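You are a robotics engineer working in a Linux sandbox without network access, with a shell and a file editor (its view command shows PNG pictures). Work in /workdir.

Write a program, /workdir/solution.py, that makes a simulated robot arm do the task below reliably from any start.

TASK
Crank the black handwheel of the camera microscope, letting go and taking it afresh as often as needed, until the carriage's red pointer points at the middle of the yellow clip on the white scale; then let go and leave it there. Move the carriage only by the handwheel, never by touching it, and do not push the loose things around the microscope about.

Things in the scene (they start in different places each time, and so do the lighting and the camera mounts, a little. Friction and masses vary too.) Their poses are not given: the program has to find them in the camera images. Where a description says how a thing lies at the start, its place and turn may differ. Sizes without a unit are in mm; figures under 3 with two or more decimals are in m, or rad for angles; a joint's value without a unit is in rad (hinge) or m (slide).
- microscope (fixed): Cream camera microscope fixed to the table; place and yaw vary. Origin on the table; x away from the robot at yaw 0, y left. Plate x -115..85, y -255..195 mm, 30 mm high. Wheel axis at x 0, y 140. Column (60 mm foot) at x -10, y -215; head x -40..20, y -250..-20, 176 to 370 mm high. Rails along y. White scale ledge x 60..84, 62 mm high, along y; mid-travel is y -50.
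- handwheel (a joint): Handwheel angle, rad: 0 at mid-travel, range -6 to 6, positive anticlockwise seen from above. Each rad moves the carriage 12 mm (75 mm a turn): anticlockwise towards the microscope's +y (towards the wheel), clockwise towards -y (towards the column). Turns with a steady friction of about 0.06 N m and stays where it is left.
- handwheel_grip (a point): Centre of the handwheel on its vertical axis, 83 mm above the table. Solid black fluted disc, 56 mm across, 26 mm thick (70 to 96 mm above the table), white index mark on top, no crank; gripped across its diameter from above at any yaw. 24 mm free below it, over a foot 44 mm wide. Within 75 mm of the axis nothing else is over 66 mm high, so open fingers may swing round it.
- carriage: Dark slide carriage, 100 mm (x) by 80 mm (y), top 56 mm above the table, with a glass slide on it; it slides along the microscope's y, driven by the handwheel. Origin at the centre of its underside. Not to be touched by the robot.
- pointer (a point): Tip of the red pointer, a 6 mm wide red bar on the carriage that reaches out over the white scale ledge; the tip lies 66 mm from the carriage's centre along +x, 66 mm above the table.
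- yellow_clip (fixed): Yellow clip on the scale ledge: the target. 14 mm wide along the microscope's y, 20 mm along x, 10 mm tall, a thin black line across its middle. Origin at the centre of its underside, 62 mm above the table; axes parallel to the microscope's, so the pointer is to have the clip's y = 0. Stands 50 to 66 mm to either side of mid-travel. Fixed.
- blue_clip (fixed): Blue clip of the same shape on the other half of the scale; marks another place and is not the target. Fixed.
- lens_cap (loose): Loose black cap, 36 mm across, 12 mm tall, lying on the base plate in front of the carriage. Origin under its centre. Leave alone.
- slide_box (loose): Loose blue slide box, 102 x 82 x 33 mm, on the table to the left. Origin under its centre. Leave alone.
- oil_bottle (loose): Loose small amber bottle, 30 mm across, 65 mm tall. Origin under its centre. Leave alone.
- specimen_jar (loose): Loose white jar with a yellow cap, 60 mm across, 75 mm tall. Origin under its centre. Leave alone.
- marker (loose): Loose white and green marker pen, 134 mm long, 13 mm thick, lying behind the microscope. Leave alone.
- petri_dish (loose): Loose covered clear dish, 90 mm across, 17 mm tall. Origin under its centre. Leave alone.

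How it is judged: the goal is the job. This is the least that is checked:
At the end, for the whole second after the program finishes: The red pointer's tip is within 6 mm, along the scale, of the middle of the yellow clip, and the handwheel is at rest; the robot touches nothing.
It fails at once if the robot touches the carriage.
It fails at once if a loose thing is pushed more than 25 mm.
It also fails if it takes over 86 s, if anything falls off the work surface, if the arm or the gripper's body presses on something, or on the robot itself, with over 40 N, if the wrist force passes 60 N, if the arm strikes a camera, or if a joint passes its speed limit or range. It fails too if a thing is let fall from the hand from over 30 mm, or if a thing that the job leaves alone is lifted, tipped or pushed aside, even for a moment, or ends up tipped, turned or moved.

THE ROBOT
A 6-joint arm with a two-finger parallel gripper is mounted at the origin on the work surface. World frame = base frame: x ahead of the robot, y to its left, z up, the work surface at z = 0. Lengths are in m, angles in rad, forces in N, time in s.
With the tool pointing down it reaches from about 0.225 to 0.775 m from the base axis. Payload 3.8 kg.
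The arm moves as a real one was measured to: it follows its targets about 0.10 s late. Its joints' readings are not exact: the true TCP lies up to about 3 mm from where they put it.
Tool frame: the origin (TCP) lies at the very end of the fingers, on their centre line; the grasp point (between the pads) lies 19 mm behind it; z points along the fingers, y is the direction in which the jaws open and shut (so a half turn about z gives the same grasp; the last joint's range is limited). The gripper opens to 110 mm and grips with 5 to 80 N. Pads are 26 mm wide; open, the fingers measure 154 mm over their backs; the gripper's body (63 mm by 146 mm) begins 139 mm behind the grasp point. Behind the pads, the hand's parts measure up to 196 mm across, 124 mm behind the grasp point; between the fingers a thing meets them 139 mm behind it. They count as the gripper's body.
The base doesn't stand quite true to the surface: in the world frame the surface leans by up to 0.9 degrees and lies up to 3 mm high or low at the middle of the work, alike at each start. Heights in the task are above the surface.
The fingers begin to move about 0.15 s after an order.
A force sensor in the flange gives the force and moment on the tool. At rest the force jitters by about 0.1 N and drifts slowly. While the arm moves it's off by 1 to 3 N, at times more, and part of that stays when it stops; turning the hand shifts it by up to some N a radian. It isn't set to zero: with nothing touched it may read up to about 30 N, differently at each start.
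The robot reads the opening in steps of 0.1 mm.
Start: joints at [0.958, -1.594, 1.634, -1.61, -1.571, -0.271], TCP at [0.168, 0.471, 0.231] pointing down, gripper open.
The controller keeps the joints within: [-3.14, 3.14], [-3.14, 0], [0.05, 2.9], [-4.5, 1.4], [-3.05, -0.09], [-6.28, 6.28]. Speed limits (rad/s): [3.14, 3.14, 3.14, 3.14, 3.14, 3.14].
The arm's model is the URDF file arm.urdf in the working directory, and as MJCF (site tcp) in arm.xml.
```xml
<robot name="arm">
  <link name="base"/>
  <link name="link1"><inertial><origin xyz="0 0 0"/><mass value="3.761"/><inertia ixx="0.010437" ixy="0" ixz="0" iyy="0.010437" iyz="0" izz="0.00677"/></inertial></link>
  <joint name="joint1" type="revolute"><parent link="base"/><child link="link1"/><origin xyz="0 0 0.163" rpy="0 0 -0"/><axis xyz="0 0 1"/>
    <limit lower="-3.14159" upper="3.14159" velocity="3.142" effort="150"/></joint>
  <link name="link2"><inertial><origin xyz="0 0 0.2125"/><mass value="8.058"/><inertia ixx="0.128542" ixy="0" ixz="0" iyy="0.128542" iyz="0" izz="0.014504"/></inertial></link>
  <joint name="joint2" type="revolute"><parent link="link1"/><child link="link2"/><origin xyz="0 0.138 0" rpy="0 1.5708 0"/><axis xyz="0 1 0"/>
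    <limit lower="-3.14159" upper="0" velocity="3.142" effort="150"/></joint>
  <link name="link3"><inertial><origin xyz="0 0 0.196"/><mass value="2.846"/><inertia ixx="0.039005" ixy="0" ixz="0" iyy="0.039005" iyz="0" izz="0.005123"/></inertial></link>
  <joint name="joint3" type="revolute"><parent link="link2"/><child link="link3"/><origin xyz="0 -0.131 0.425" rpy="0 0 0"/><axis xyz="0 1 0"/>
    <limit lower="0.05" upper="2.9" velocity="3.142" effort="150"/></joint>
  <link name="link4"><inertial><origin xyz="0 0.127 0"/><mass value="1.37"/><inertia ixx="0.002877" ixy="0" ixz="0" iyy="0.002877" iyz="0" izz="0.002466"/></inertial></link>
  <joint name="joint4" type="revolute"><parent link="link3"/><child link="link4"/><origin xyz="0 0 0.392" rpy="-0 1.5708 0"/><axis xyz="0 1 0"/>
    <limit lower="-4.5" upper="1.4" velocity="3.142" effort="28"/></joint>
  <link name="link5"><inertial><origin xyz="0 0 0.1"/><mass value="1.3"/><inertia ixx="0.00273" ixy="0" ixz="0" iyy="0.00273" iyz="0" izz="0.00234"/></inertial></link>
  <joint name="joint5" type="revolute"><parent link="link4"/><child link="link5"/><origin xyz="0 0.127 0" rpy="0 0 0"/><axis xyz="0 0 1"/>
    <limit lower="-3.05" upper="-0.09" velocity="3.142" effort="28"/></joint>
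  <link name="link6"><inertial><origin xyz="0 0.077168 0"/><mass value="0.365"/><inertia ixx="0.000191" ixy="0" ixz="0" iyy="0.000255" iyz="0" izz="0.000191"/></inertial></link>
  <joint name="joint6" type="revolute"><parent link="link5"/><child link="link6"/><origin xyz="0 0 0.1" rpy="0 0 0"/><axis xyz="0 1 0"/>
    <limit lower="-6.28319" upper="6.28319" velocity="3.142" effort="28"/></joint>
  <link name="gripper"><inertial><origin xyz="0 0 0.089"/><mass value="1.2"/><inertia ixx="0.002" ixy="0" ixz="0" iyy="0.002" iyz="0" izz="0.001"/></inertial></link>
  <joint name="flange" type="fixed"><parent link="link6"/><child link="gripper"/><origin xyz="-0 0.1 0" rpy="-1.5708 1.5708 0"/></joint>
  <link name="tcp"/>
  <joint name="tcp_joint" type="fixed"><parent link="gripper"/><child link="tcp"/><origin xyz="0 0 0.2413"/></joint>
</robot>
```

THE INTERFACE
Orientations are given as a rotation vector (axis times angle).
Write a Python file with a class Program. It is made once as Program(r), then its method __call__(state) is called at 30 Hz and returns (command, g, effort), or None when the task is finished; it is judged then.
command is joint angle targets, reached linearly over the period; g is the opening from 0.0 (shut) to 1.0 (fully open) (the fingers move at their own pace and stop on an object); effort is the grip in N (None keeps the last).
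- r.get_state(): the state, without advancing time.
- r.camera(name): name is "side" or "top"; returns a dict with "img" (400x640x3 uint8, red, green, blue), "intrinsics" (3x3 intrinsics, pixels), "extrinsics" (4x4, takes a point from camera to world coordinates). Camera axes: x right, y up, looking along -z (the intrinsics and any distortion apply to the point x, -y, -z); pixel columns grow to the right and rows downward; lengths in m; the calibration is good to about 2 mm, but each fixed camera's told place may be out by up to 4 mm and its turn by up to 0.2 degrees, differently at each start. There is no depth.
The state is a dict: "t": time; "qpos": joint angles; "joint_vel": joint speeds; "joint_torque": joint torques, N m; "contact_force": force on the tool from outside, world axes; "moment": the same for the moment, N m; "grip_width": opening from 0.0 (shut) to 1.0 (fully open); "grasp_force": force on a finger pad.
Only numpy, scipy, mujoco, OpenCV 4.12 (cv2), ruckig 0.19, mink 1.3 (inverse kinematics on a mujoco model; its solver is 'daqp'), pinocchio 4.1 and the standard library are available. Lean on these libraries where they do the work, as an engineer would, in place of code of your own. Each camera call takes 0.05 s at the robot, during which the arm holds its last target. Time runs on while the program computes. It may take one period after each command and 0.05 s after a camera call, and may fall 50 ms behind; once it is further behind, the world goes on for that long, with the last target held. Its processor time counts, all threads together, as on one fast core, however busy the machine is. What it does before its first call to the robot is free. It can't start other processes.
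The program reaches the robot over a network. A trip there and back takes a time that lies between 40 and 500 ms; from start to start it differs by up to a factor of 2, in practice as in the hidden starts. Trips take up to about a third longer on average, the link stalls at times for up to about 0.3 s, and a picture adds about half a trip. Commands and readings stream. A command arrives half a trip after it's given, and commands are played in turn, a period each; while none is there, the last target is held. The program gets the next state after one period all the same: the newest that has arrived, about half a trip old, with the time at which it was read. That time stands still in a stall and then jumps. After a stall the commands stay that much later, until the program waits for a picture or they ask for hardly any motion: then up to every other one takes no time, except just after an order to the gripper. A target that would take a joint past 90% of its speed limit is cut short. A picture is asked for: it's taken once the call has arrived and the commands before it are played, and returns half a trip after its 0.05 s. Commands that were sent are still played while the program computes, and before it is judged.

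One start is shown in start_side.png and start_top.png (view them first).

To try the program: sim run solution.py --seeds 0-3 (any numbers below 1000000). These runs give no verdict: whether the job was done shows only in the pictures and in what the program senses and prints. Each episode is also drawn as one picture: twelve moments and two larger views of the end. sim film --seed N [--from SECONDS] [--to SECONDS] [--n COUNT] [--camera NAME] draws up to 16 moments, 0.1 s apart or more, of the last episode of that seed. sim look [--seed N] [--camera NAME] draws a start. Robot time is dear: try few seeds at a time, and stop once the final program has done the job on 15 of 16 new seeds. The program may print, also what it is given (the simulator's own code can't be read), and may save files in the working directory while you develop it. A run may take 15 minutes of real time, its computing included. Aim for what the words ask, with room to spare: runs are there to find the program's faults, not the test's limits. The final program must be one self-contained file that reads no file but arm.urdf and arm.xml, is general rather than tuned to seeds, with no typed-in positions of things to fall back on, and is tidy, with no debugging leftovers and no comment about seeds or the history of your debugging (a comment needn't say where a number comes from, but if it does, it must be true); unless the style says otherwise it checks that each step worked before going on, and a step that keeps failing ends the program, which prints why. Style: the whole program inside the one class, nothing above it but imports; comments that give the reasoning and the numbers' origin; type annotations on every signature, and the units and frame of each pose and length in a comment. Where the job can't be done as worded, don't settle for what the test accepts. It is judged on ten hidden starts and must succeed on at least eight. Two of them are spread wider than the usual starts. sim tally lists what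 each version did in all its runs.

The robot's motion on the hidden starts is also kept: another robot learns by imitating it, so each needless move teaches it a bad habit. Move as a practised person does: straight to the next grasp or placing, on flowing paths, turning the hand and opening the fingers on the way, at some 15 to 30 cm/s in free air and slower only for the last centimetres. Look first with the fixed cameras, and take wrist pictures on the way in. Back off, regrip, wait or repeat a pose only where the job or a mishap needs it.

View /workdir/start_side.png

View /workdir/start_top.png

```bash
cd /workdir; ls -la; cat arm.xml; sim --help; sim run --help; sim look --help; nproc
```

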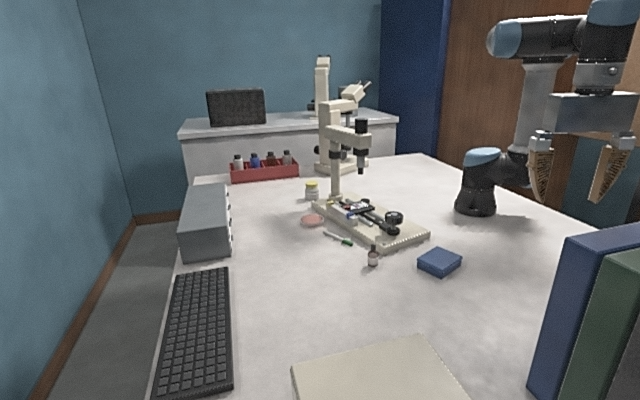

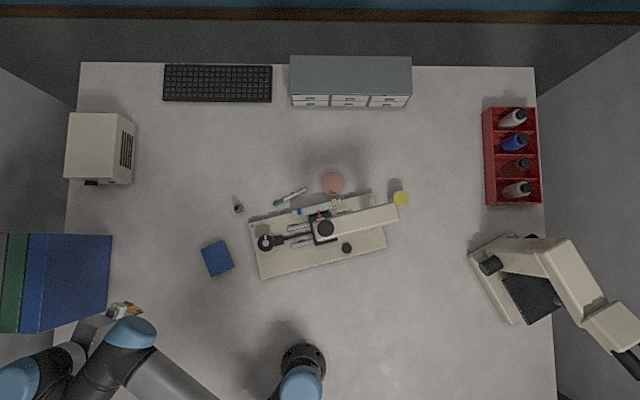

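```text
total 744
drwxr-xr-x  3 agent agent   4096 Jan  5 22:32 .
drwxr-xr-x 23 root  root    4096 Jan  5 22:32 ..
-rw-r--r--  1 agent agent   2853 Jan  1  1970 arm.urdf
-rw-r--r--  1 agent agent   1907 Jan  1  1970 arm.xml
drwxr-xr-x  2 agent agent   4096 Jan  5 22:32 pics
-rw-r--r--  1 agent agent 363745 Jan  1  1970 start_side.png
-rw-r--r--  1 agent agent 373691 Jan  1  1970 start_top.png
<mujoco model="arm">
  <compiler angle="radian" eulerseq="XYZ"/>
  <worldbody>
    <body name="link1" pos="0 0 0.163" euler="0 0 -0">
      <joint name="joint1" axis="0 0 1" range="-3.14159 3.14159" armature="2.93"/>
      <inertial pos="0 0 0" mass="3.761" fullinertia="0.010437 0.010437 0.00677 0 0 0"/>
      <body name="link2" pos="0 0.138 0" euler="0 1.5708 0">
        <joint name="joint2" axis="0 1 0" range="-3.14159 0" armature="2.94"/>
        <inertial pos="0 0 0.2125" mass="8.058" fullinertia="0.128542 0.128542 0.014504 0 0 0"/>
        <body name="link3" pos="0 -0.131 0.425" euler="0 0 0">
          <joint name="joint3" axis="0 1 0" range="0.05 2.9" armature="2.6"/>
          <inertial pos="0 0 0.196" mass="2.846" fullinertia="0.039005 0.039005 0.005123 0 0 0"/>
          <body name="link4" pos="0 0 0.392" euler="-0 1.5708 0">
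            <joint name="joint4" axis="0 1 0" range="-4.5 1.4" armature="0.307"/>
            <inertial pos="0 0.127 0" mass="1.37" fullinertia="0.002877 0.002877 0.002466 0 0 0"/>
            <body name="link5" pos="0 0.127 0" euler="0 0 0">
              <joint name="joint5" axis="0 0 1" range="-3.05 -0.09" armature="0.302"/>
              <inertial pos="0 0 0.1" mass="1.3" fullinertia="0.00273 0.00273 0.00234 0 0 0"/>
              <body name="link6" pos="0 0 0.1" euler="0 0 0">
                <joint name="joint6" axis="0 1 0" range="-6.28319 6.28319" armature="0.292"/>
                <inertial pos="0 0.077168 0" mass="0.365" fullinertia="0.000191 0.000255 0.000191 0 0 0"/>
                <body name="gripper" pos="-0 0.1 0" euler="-1.5708 1.5708 0">
                  <inertial pos="0 0 0.089" mass="1.2" diaginertia="0.002 0.002 0.001"/>
                  <site name="tcp" pos="0 0 0.2413"/>
                </body>
              </body>
            </body>
          </body>
        </body>
      </body>
    </body>
  </worldbody>
</mujoco>usage: sim [-h] {run,look,film,tally} ...

positional arguments:
  {run,look,film,tally}

options:
  -h, --help            show this help message and exit
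usage: sim run [-h] [--seeds SEEDS] [--film] program

positional arguments:
  program

options:
  -h, --help     show this help message and exit
  --seeds SEEDS
  --film
usage: sim look [-h] [--seed SEED] [--camera CAMERA]

options:
  -h, --help       show this help message and exit
  --seed SEED
  --camera CAMERA
4
```

```bash
cd /workdir; mkdir -p dev data; cat > dev/grab.py <<'E'
import numpy as np, time, pickle
class Program:
    def __init__(s,r):
        s.r=r
    def __call__(s,st):
        d={'st':st}
        for n in ('top','side'):
            d[n]=[]
            for k in range(2):
                d[n].append(s.r.camera(n)); print(n,s.r.get_state()['t'])
            print({k:v for k,v in d[n][0].items() if k!='img'})
        print(st)
        pickle.dump(d,open('/workdir/data/g%d.pkl'%(time.time()*1000),'wb'))
        return None
E
sim run dev/grab.py --seeds 0-1; time sim look --seed 2; sim look --seed 3 --camera top; ls pics data; python -c "import matplotlib"
```

```text
seed 0: ran (2.93 s)
  peaks (forces smoothed over 0.04 s; joint_speed as a share of its limit): {'wrist_N': 0.02, 'joint_speed': 0.0}
  printed:
    top 0.2667
    top 0.6917
    {'intrinsics': array([[349.73113566,   0.        , 316.1673432 ],
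           [  0.        , 349.73113566, 197.78892251],
           [  0.        ,   0.        ,   1.        ]]), 'extrinsics': array([[-0.00590172,  0.98895885, -0.14807281,  0.40974814],
           [-0.99997576, -0.00638363, -0.00277955, -0.04761469],
           [-0.0036941 ,  0.14805281,  0.98897256,  1.20285669],
           [ 0.        ,  0.        ,  0.        ,  1.        ]])}
    side 1.075
    side 1.4917
    {'intrinsics': array([[339.36303169,   0.        , 324.27335603],
           [  0.        , 339.36303169, 200.06728531],
           [  0.        ,   0.        ,   1.        ]]), 'extrinsics': array([[-0.96632284, -0.07135461,  0.24724215,  0.86560547],
           [ 0.25521761, -0.38867914,  0.88532056,  0.97059138],
           [ 0.03292616,  0.91860603,  0.39380048,  0.52506874],
           [ 0.        ,  0.        ,  0.        ,  1.        ]])}
    {'t': 0.0, 'qpos': array([ 0.957696, -1.594296,  1.6338  , -1.610304, -1.5708  , -0.271308]), 'joint_vel': array([ 0.00039738, -0.00025196, -0.00070759,  0.00038567, -0.0004981 ,
            0.00020438]), 'joint_torque': array([-4.10047981e-01, -2.32150584e+01, -2.45624052e+01, -2.81177235e+00,
           -3.57526792e-02,  2.18903086e-03]), 'contact_force': array([  4.39071887,   8.25058418, -13.80771129]), 'moment': array([ 0.36157178, -0.04500238,  0.08886593]), 'grasp_force': 0.0, 'grip_width': 1.0004524886877828}
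seed 1: ran (2.36 s)
  peaks (forces smoothed over 0.04 s; joint_speed as a share of its limit): {'wrist_N': 0.02, 'joint_speed': 0.0}
  printed:
    top 0.1917
    top 0.45
    {'intrinsics': array([[349.73113566,   0.        , 316.1673432 ],
           [  0.        , 349.73113566, 197.78892251],
           [  0.        ,   0.        ,   1.        ]]), 'extrinsics': array([[-0.02037518,  0.98763289, -0.15545459,  0.39416572],
           [-0.99976678, -0.0212401 , -0.00390465, -0.03825014],
           [-0.00715823,  0.15533877,  0.98783532,  1.22643823],
           [ 0.        ,  0.        ,  0.        ,  1.        ]])}
    side 0.7167
    side 0.9917
    {'intrinsics': array([[339.36303169,   0.        , 324.27335603],
           [  0.        , 339.36303169, 200.06728531],
           [  0.        ,   0.        ,   1.        ]]), 'extrinsics': array([[-0.96144326, -0.11634535,  0.24917988,  0.86497924],
           [ 0.2749283 , -0.38547607,  0.88080794,  0.98537937],
           [-0.00642503,  0.91535346,  0.4026    ,  0.54041789],
           [ 0.        ,  0.        ,  0.        ,  1.        ]])}
    {'t': 0.0, 'qpos': array([ 0.957696, -1.594296,  1.6338  , -1.610304, -1.5708  , -0.271296]), 'joint_vel': array([-6.59469965e-05,  7.46546938e-05, -6.08773674e-04,  6.36630050e-04,
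            7.91186219e-04,  7.88984557e-04]), 'joint_torque': array([-4.08860900e-01, -2.32222367e+01, -2.45596958e+01, -2.81095940e+00,
           -2.97035769e-02,  5.09705551e-03]), 'contact_force': array([ 1.17660462, -7.99983323, -3.56412892]), 'moment': array([ 0.01521999, -0.03636224,  0.09802893]), 'grasp_force': 0.0, 'grip_width': 1.0004524886877828}
2 run
picture: /workdir/pics/look_1.png
picture: /workdir/pics/look_2.png
data:
g1799188386885.pkl
g1799188387058.pkl

pics:
look_1.png
look_2.png

real	0m1.140s
user	0m0.019s
sys	0m0.007s
Traceback (most recent call last):
  File "<string>", line 1, in <module>
    import matplotlib
ModuleNotFoundError: No module named 'matplotlib'
```

```bash
cd /workdir; cat > dev/zoom.py <<'E'
import pickle,glob,cv2,numpy as np
rows=[]
for f in sorted(glob.glob('data/g*.pkl')):
    d=pickle.load(open(f,'rb'))
    a=d['top'][0]['img'][165:295,230:420]; b=d['side'][0]['img'][150:280,270:460]
    rows.append(np.hstack([cv2.resize(x[...,::-1],None,fx=5,fy=5,interpolation=cv2.INTER_CUBIC) for x in (a,b)]))
    print((d['top'][0]['img'].astype(float)-d['top'][1]['img']).std())
cv2.imwrite('pics/z.png',np.vstack(rows))
print(cv2.imread('pics/look_1.png').shape,cv2.imread('pics/look_2.png').shape)
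E
python dev/zoom.py
```

View /workdir/pics/z.png

View /workdir/pics/look_1.png

```text
4.793484098147467
4.412513541060129
(400, 640, 3) (400, 640, 3)
```

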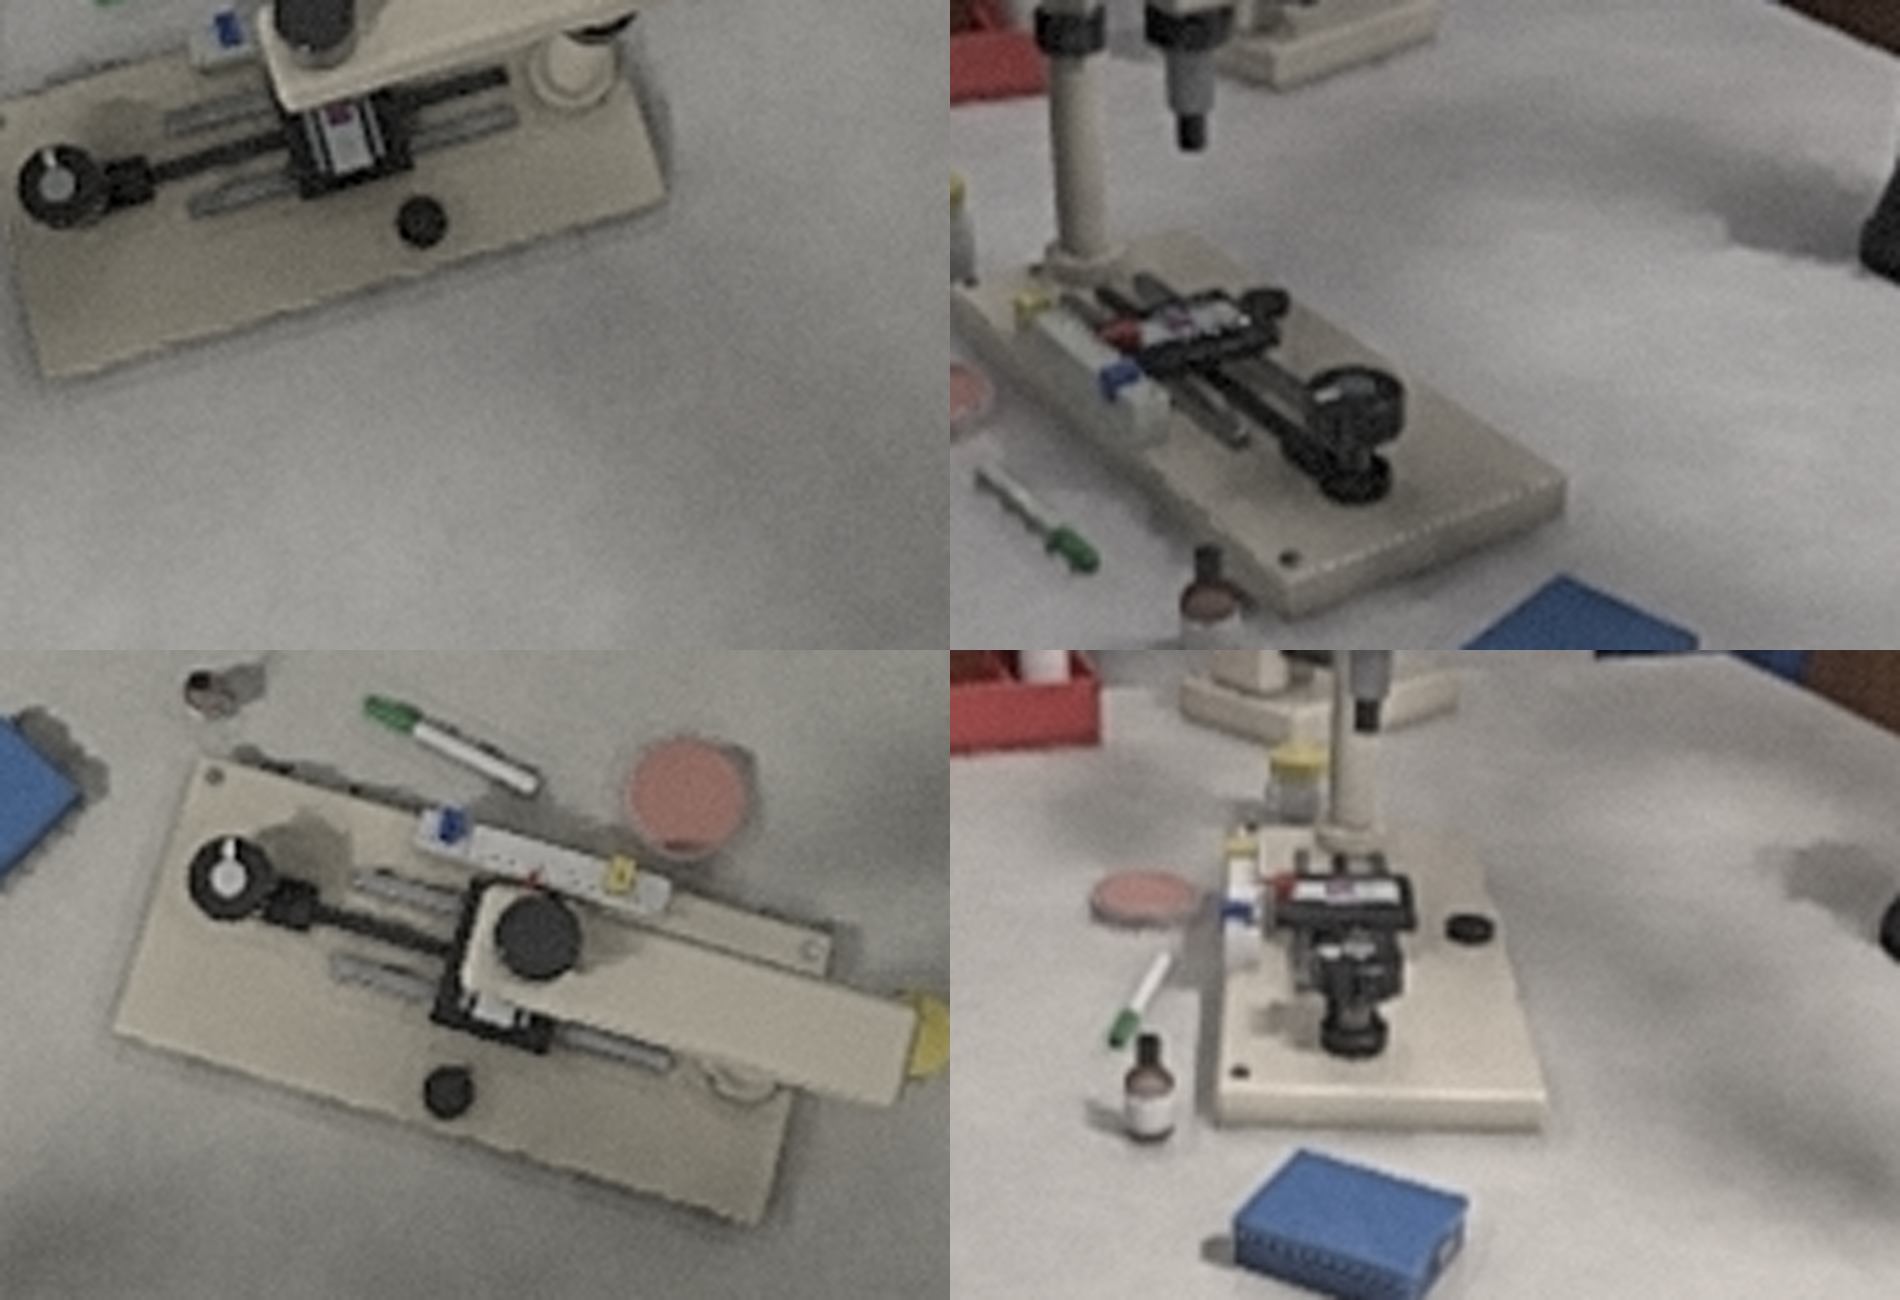

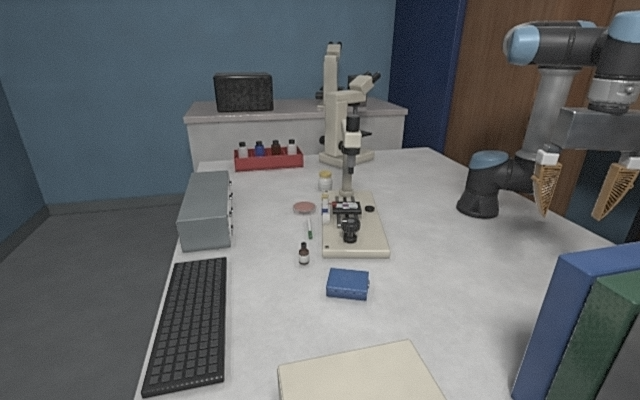

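```bash
cd /workdir; for s in $(seq 0 39); do for c in top side; do p=$(sim look --seed $s --camera $c | awk '{print $2}'); mv $p data/look_${c}_$s.png; done; done
cat > dev/m.py <<'E'
import cv2,numpy as np
for k in range(2):
    t=[]
    for s in range(20*k,20*k+20):
        a=cv2.resize(cv2.imread(f'data/look_top_{s}.png')[130:310,210:450],None,fx=2,fy=2,interpolation=cv2.INTER_CUBIC)
        cv2.putText(a,str(s),(5,20),0,.7,(0,0,255),2);t.append(a)
    cv2.imwrite(f'pics/m{k}.png',np.vstack([np.hstack(t[i:i+4]) for i in range(0,20,4)]))
E
python dev/m.py; sim tally
```

View /workdir/pics/m0.png

View /workdir/pics/m1.png

```text
version 1, dev/grab.py: 2 runs, on seeds 0-1; peak wrist force 0 N, highest fall 0 mm, largest shift of a thing to be left alone 0 mm
The program as it stands hasn't run.
```

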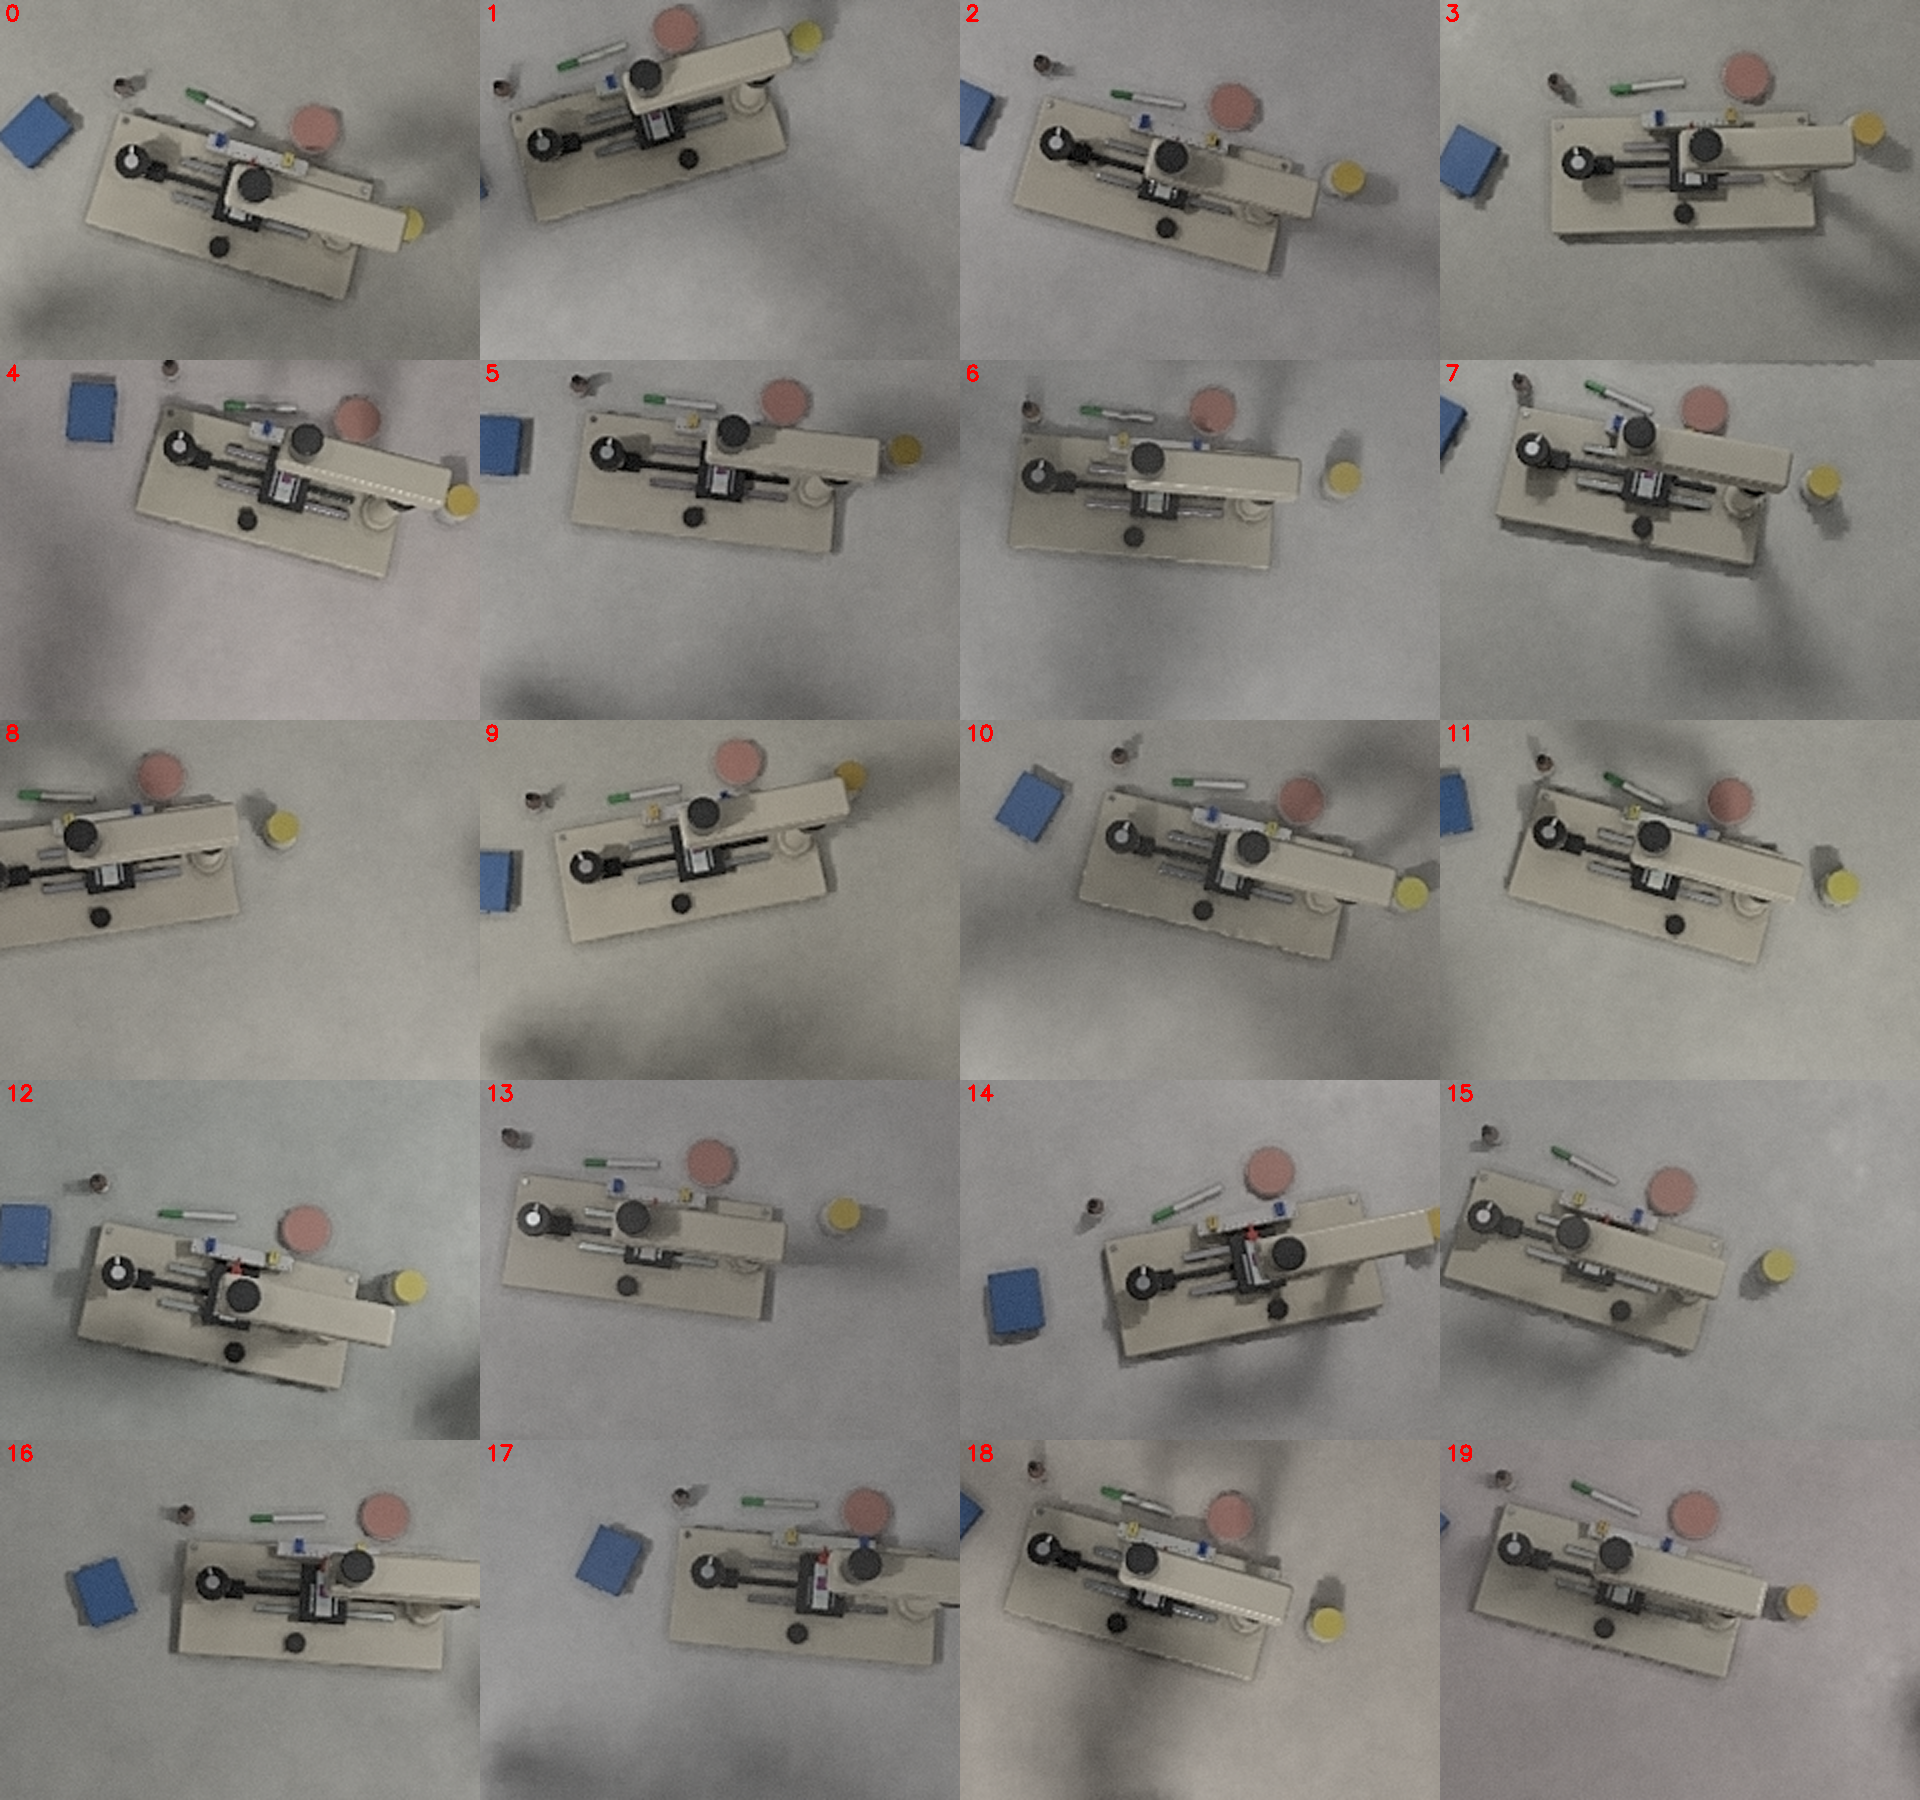

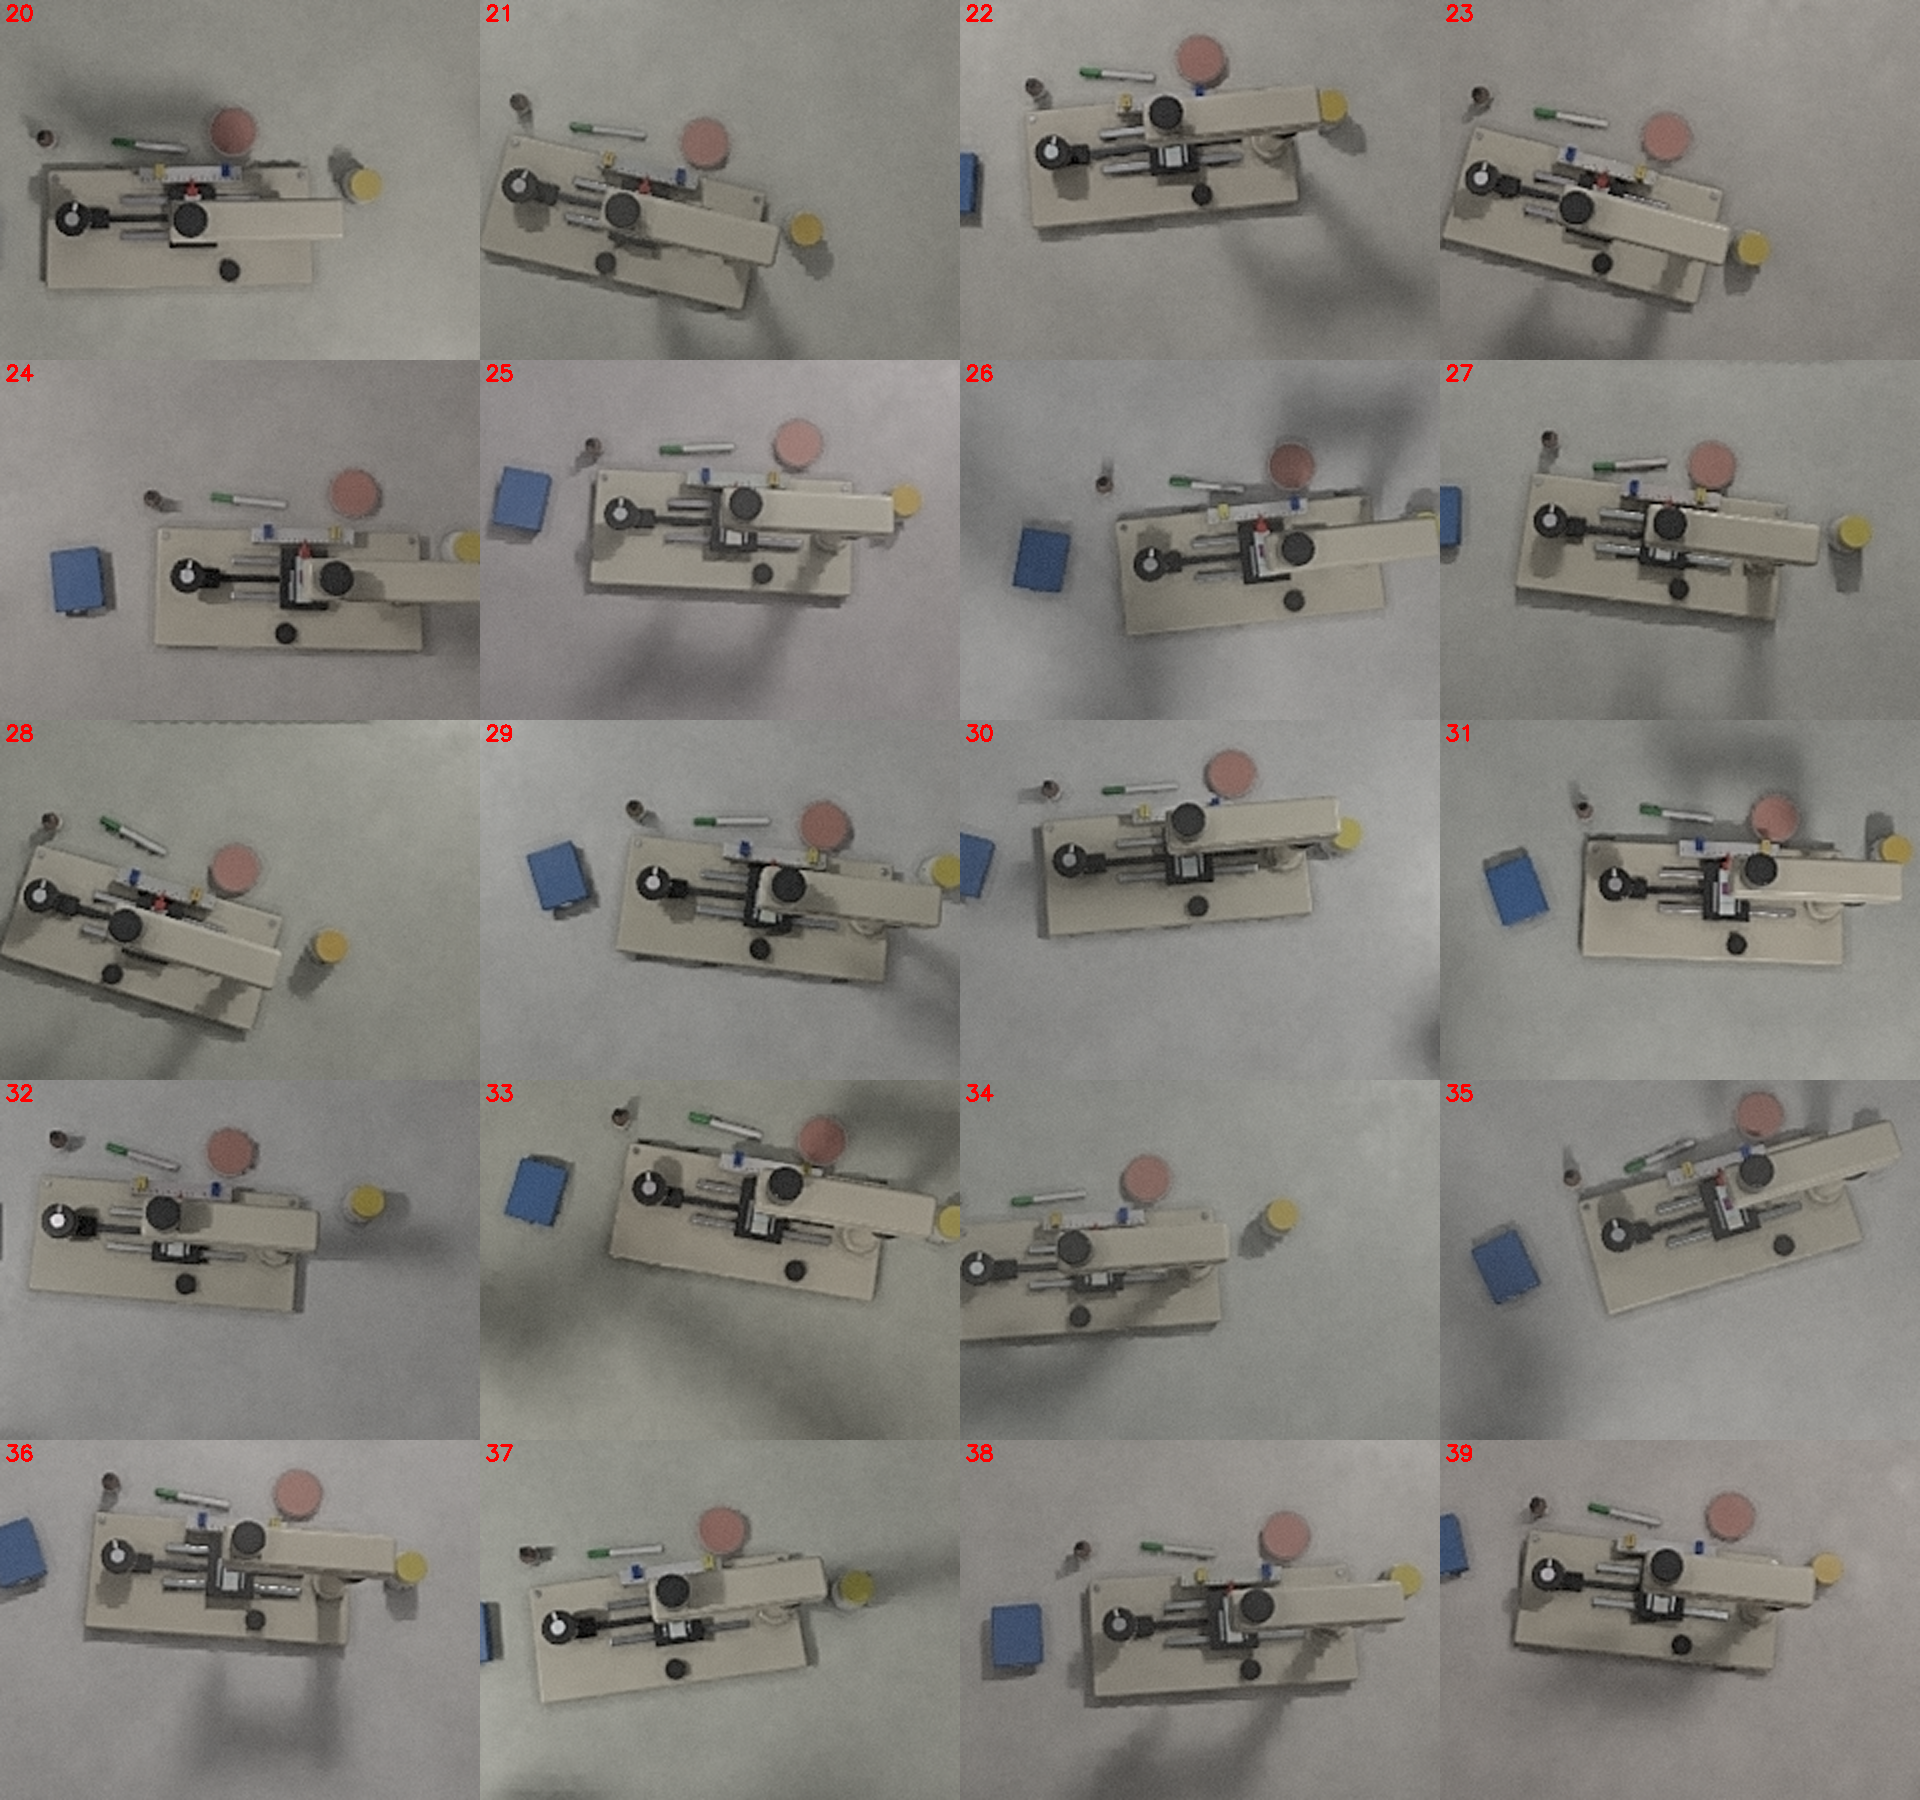

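```bash
cd /workdir; cat > dev/m.py <<'E'
import cv2,numpy as np
t=[]
for s in [1,4,7,16,33,36,5,8,9,35,28,2]:
    im=cv2.imread(f'data/look_side_{s}.png').astype(int)
    r=(im[...,2]-np.maximum(im[...,1],im[...,0]))/(im.sum(2)+60.);r[:178]=0;r[250:]=0;r[:,:290]=0;r[:,420:]=0
    y,x=np.unravel_index(cv2.GaussianBlur(r,(0,0),1).argmax(),r.shape)
    a=cv2.resize(im[y-22:y+32,x-24:x+24].astype('u1'),None,fx=10,fy=10,interpolation=cv2.INTER_NEAREST)
    cv2.putText(a,str(s),(5,20),0,.7,(0,0,255),2);t.append(a)
cv2.imwrite(f'pics/m0.png',np.vstack([np.hstack(t[i:i+4]) for i in range(0,12,4)]))
E
python dev/m.py
```

View /workdir/pics/m0.png

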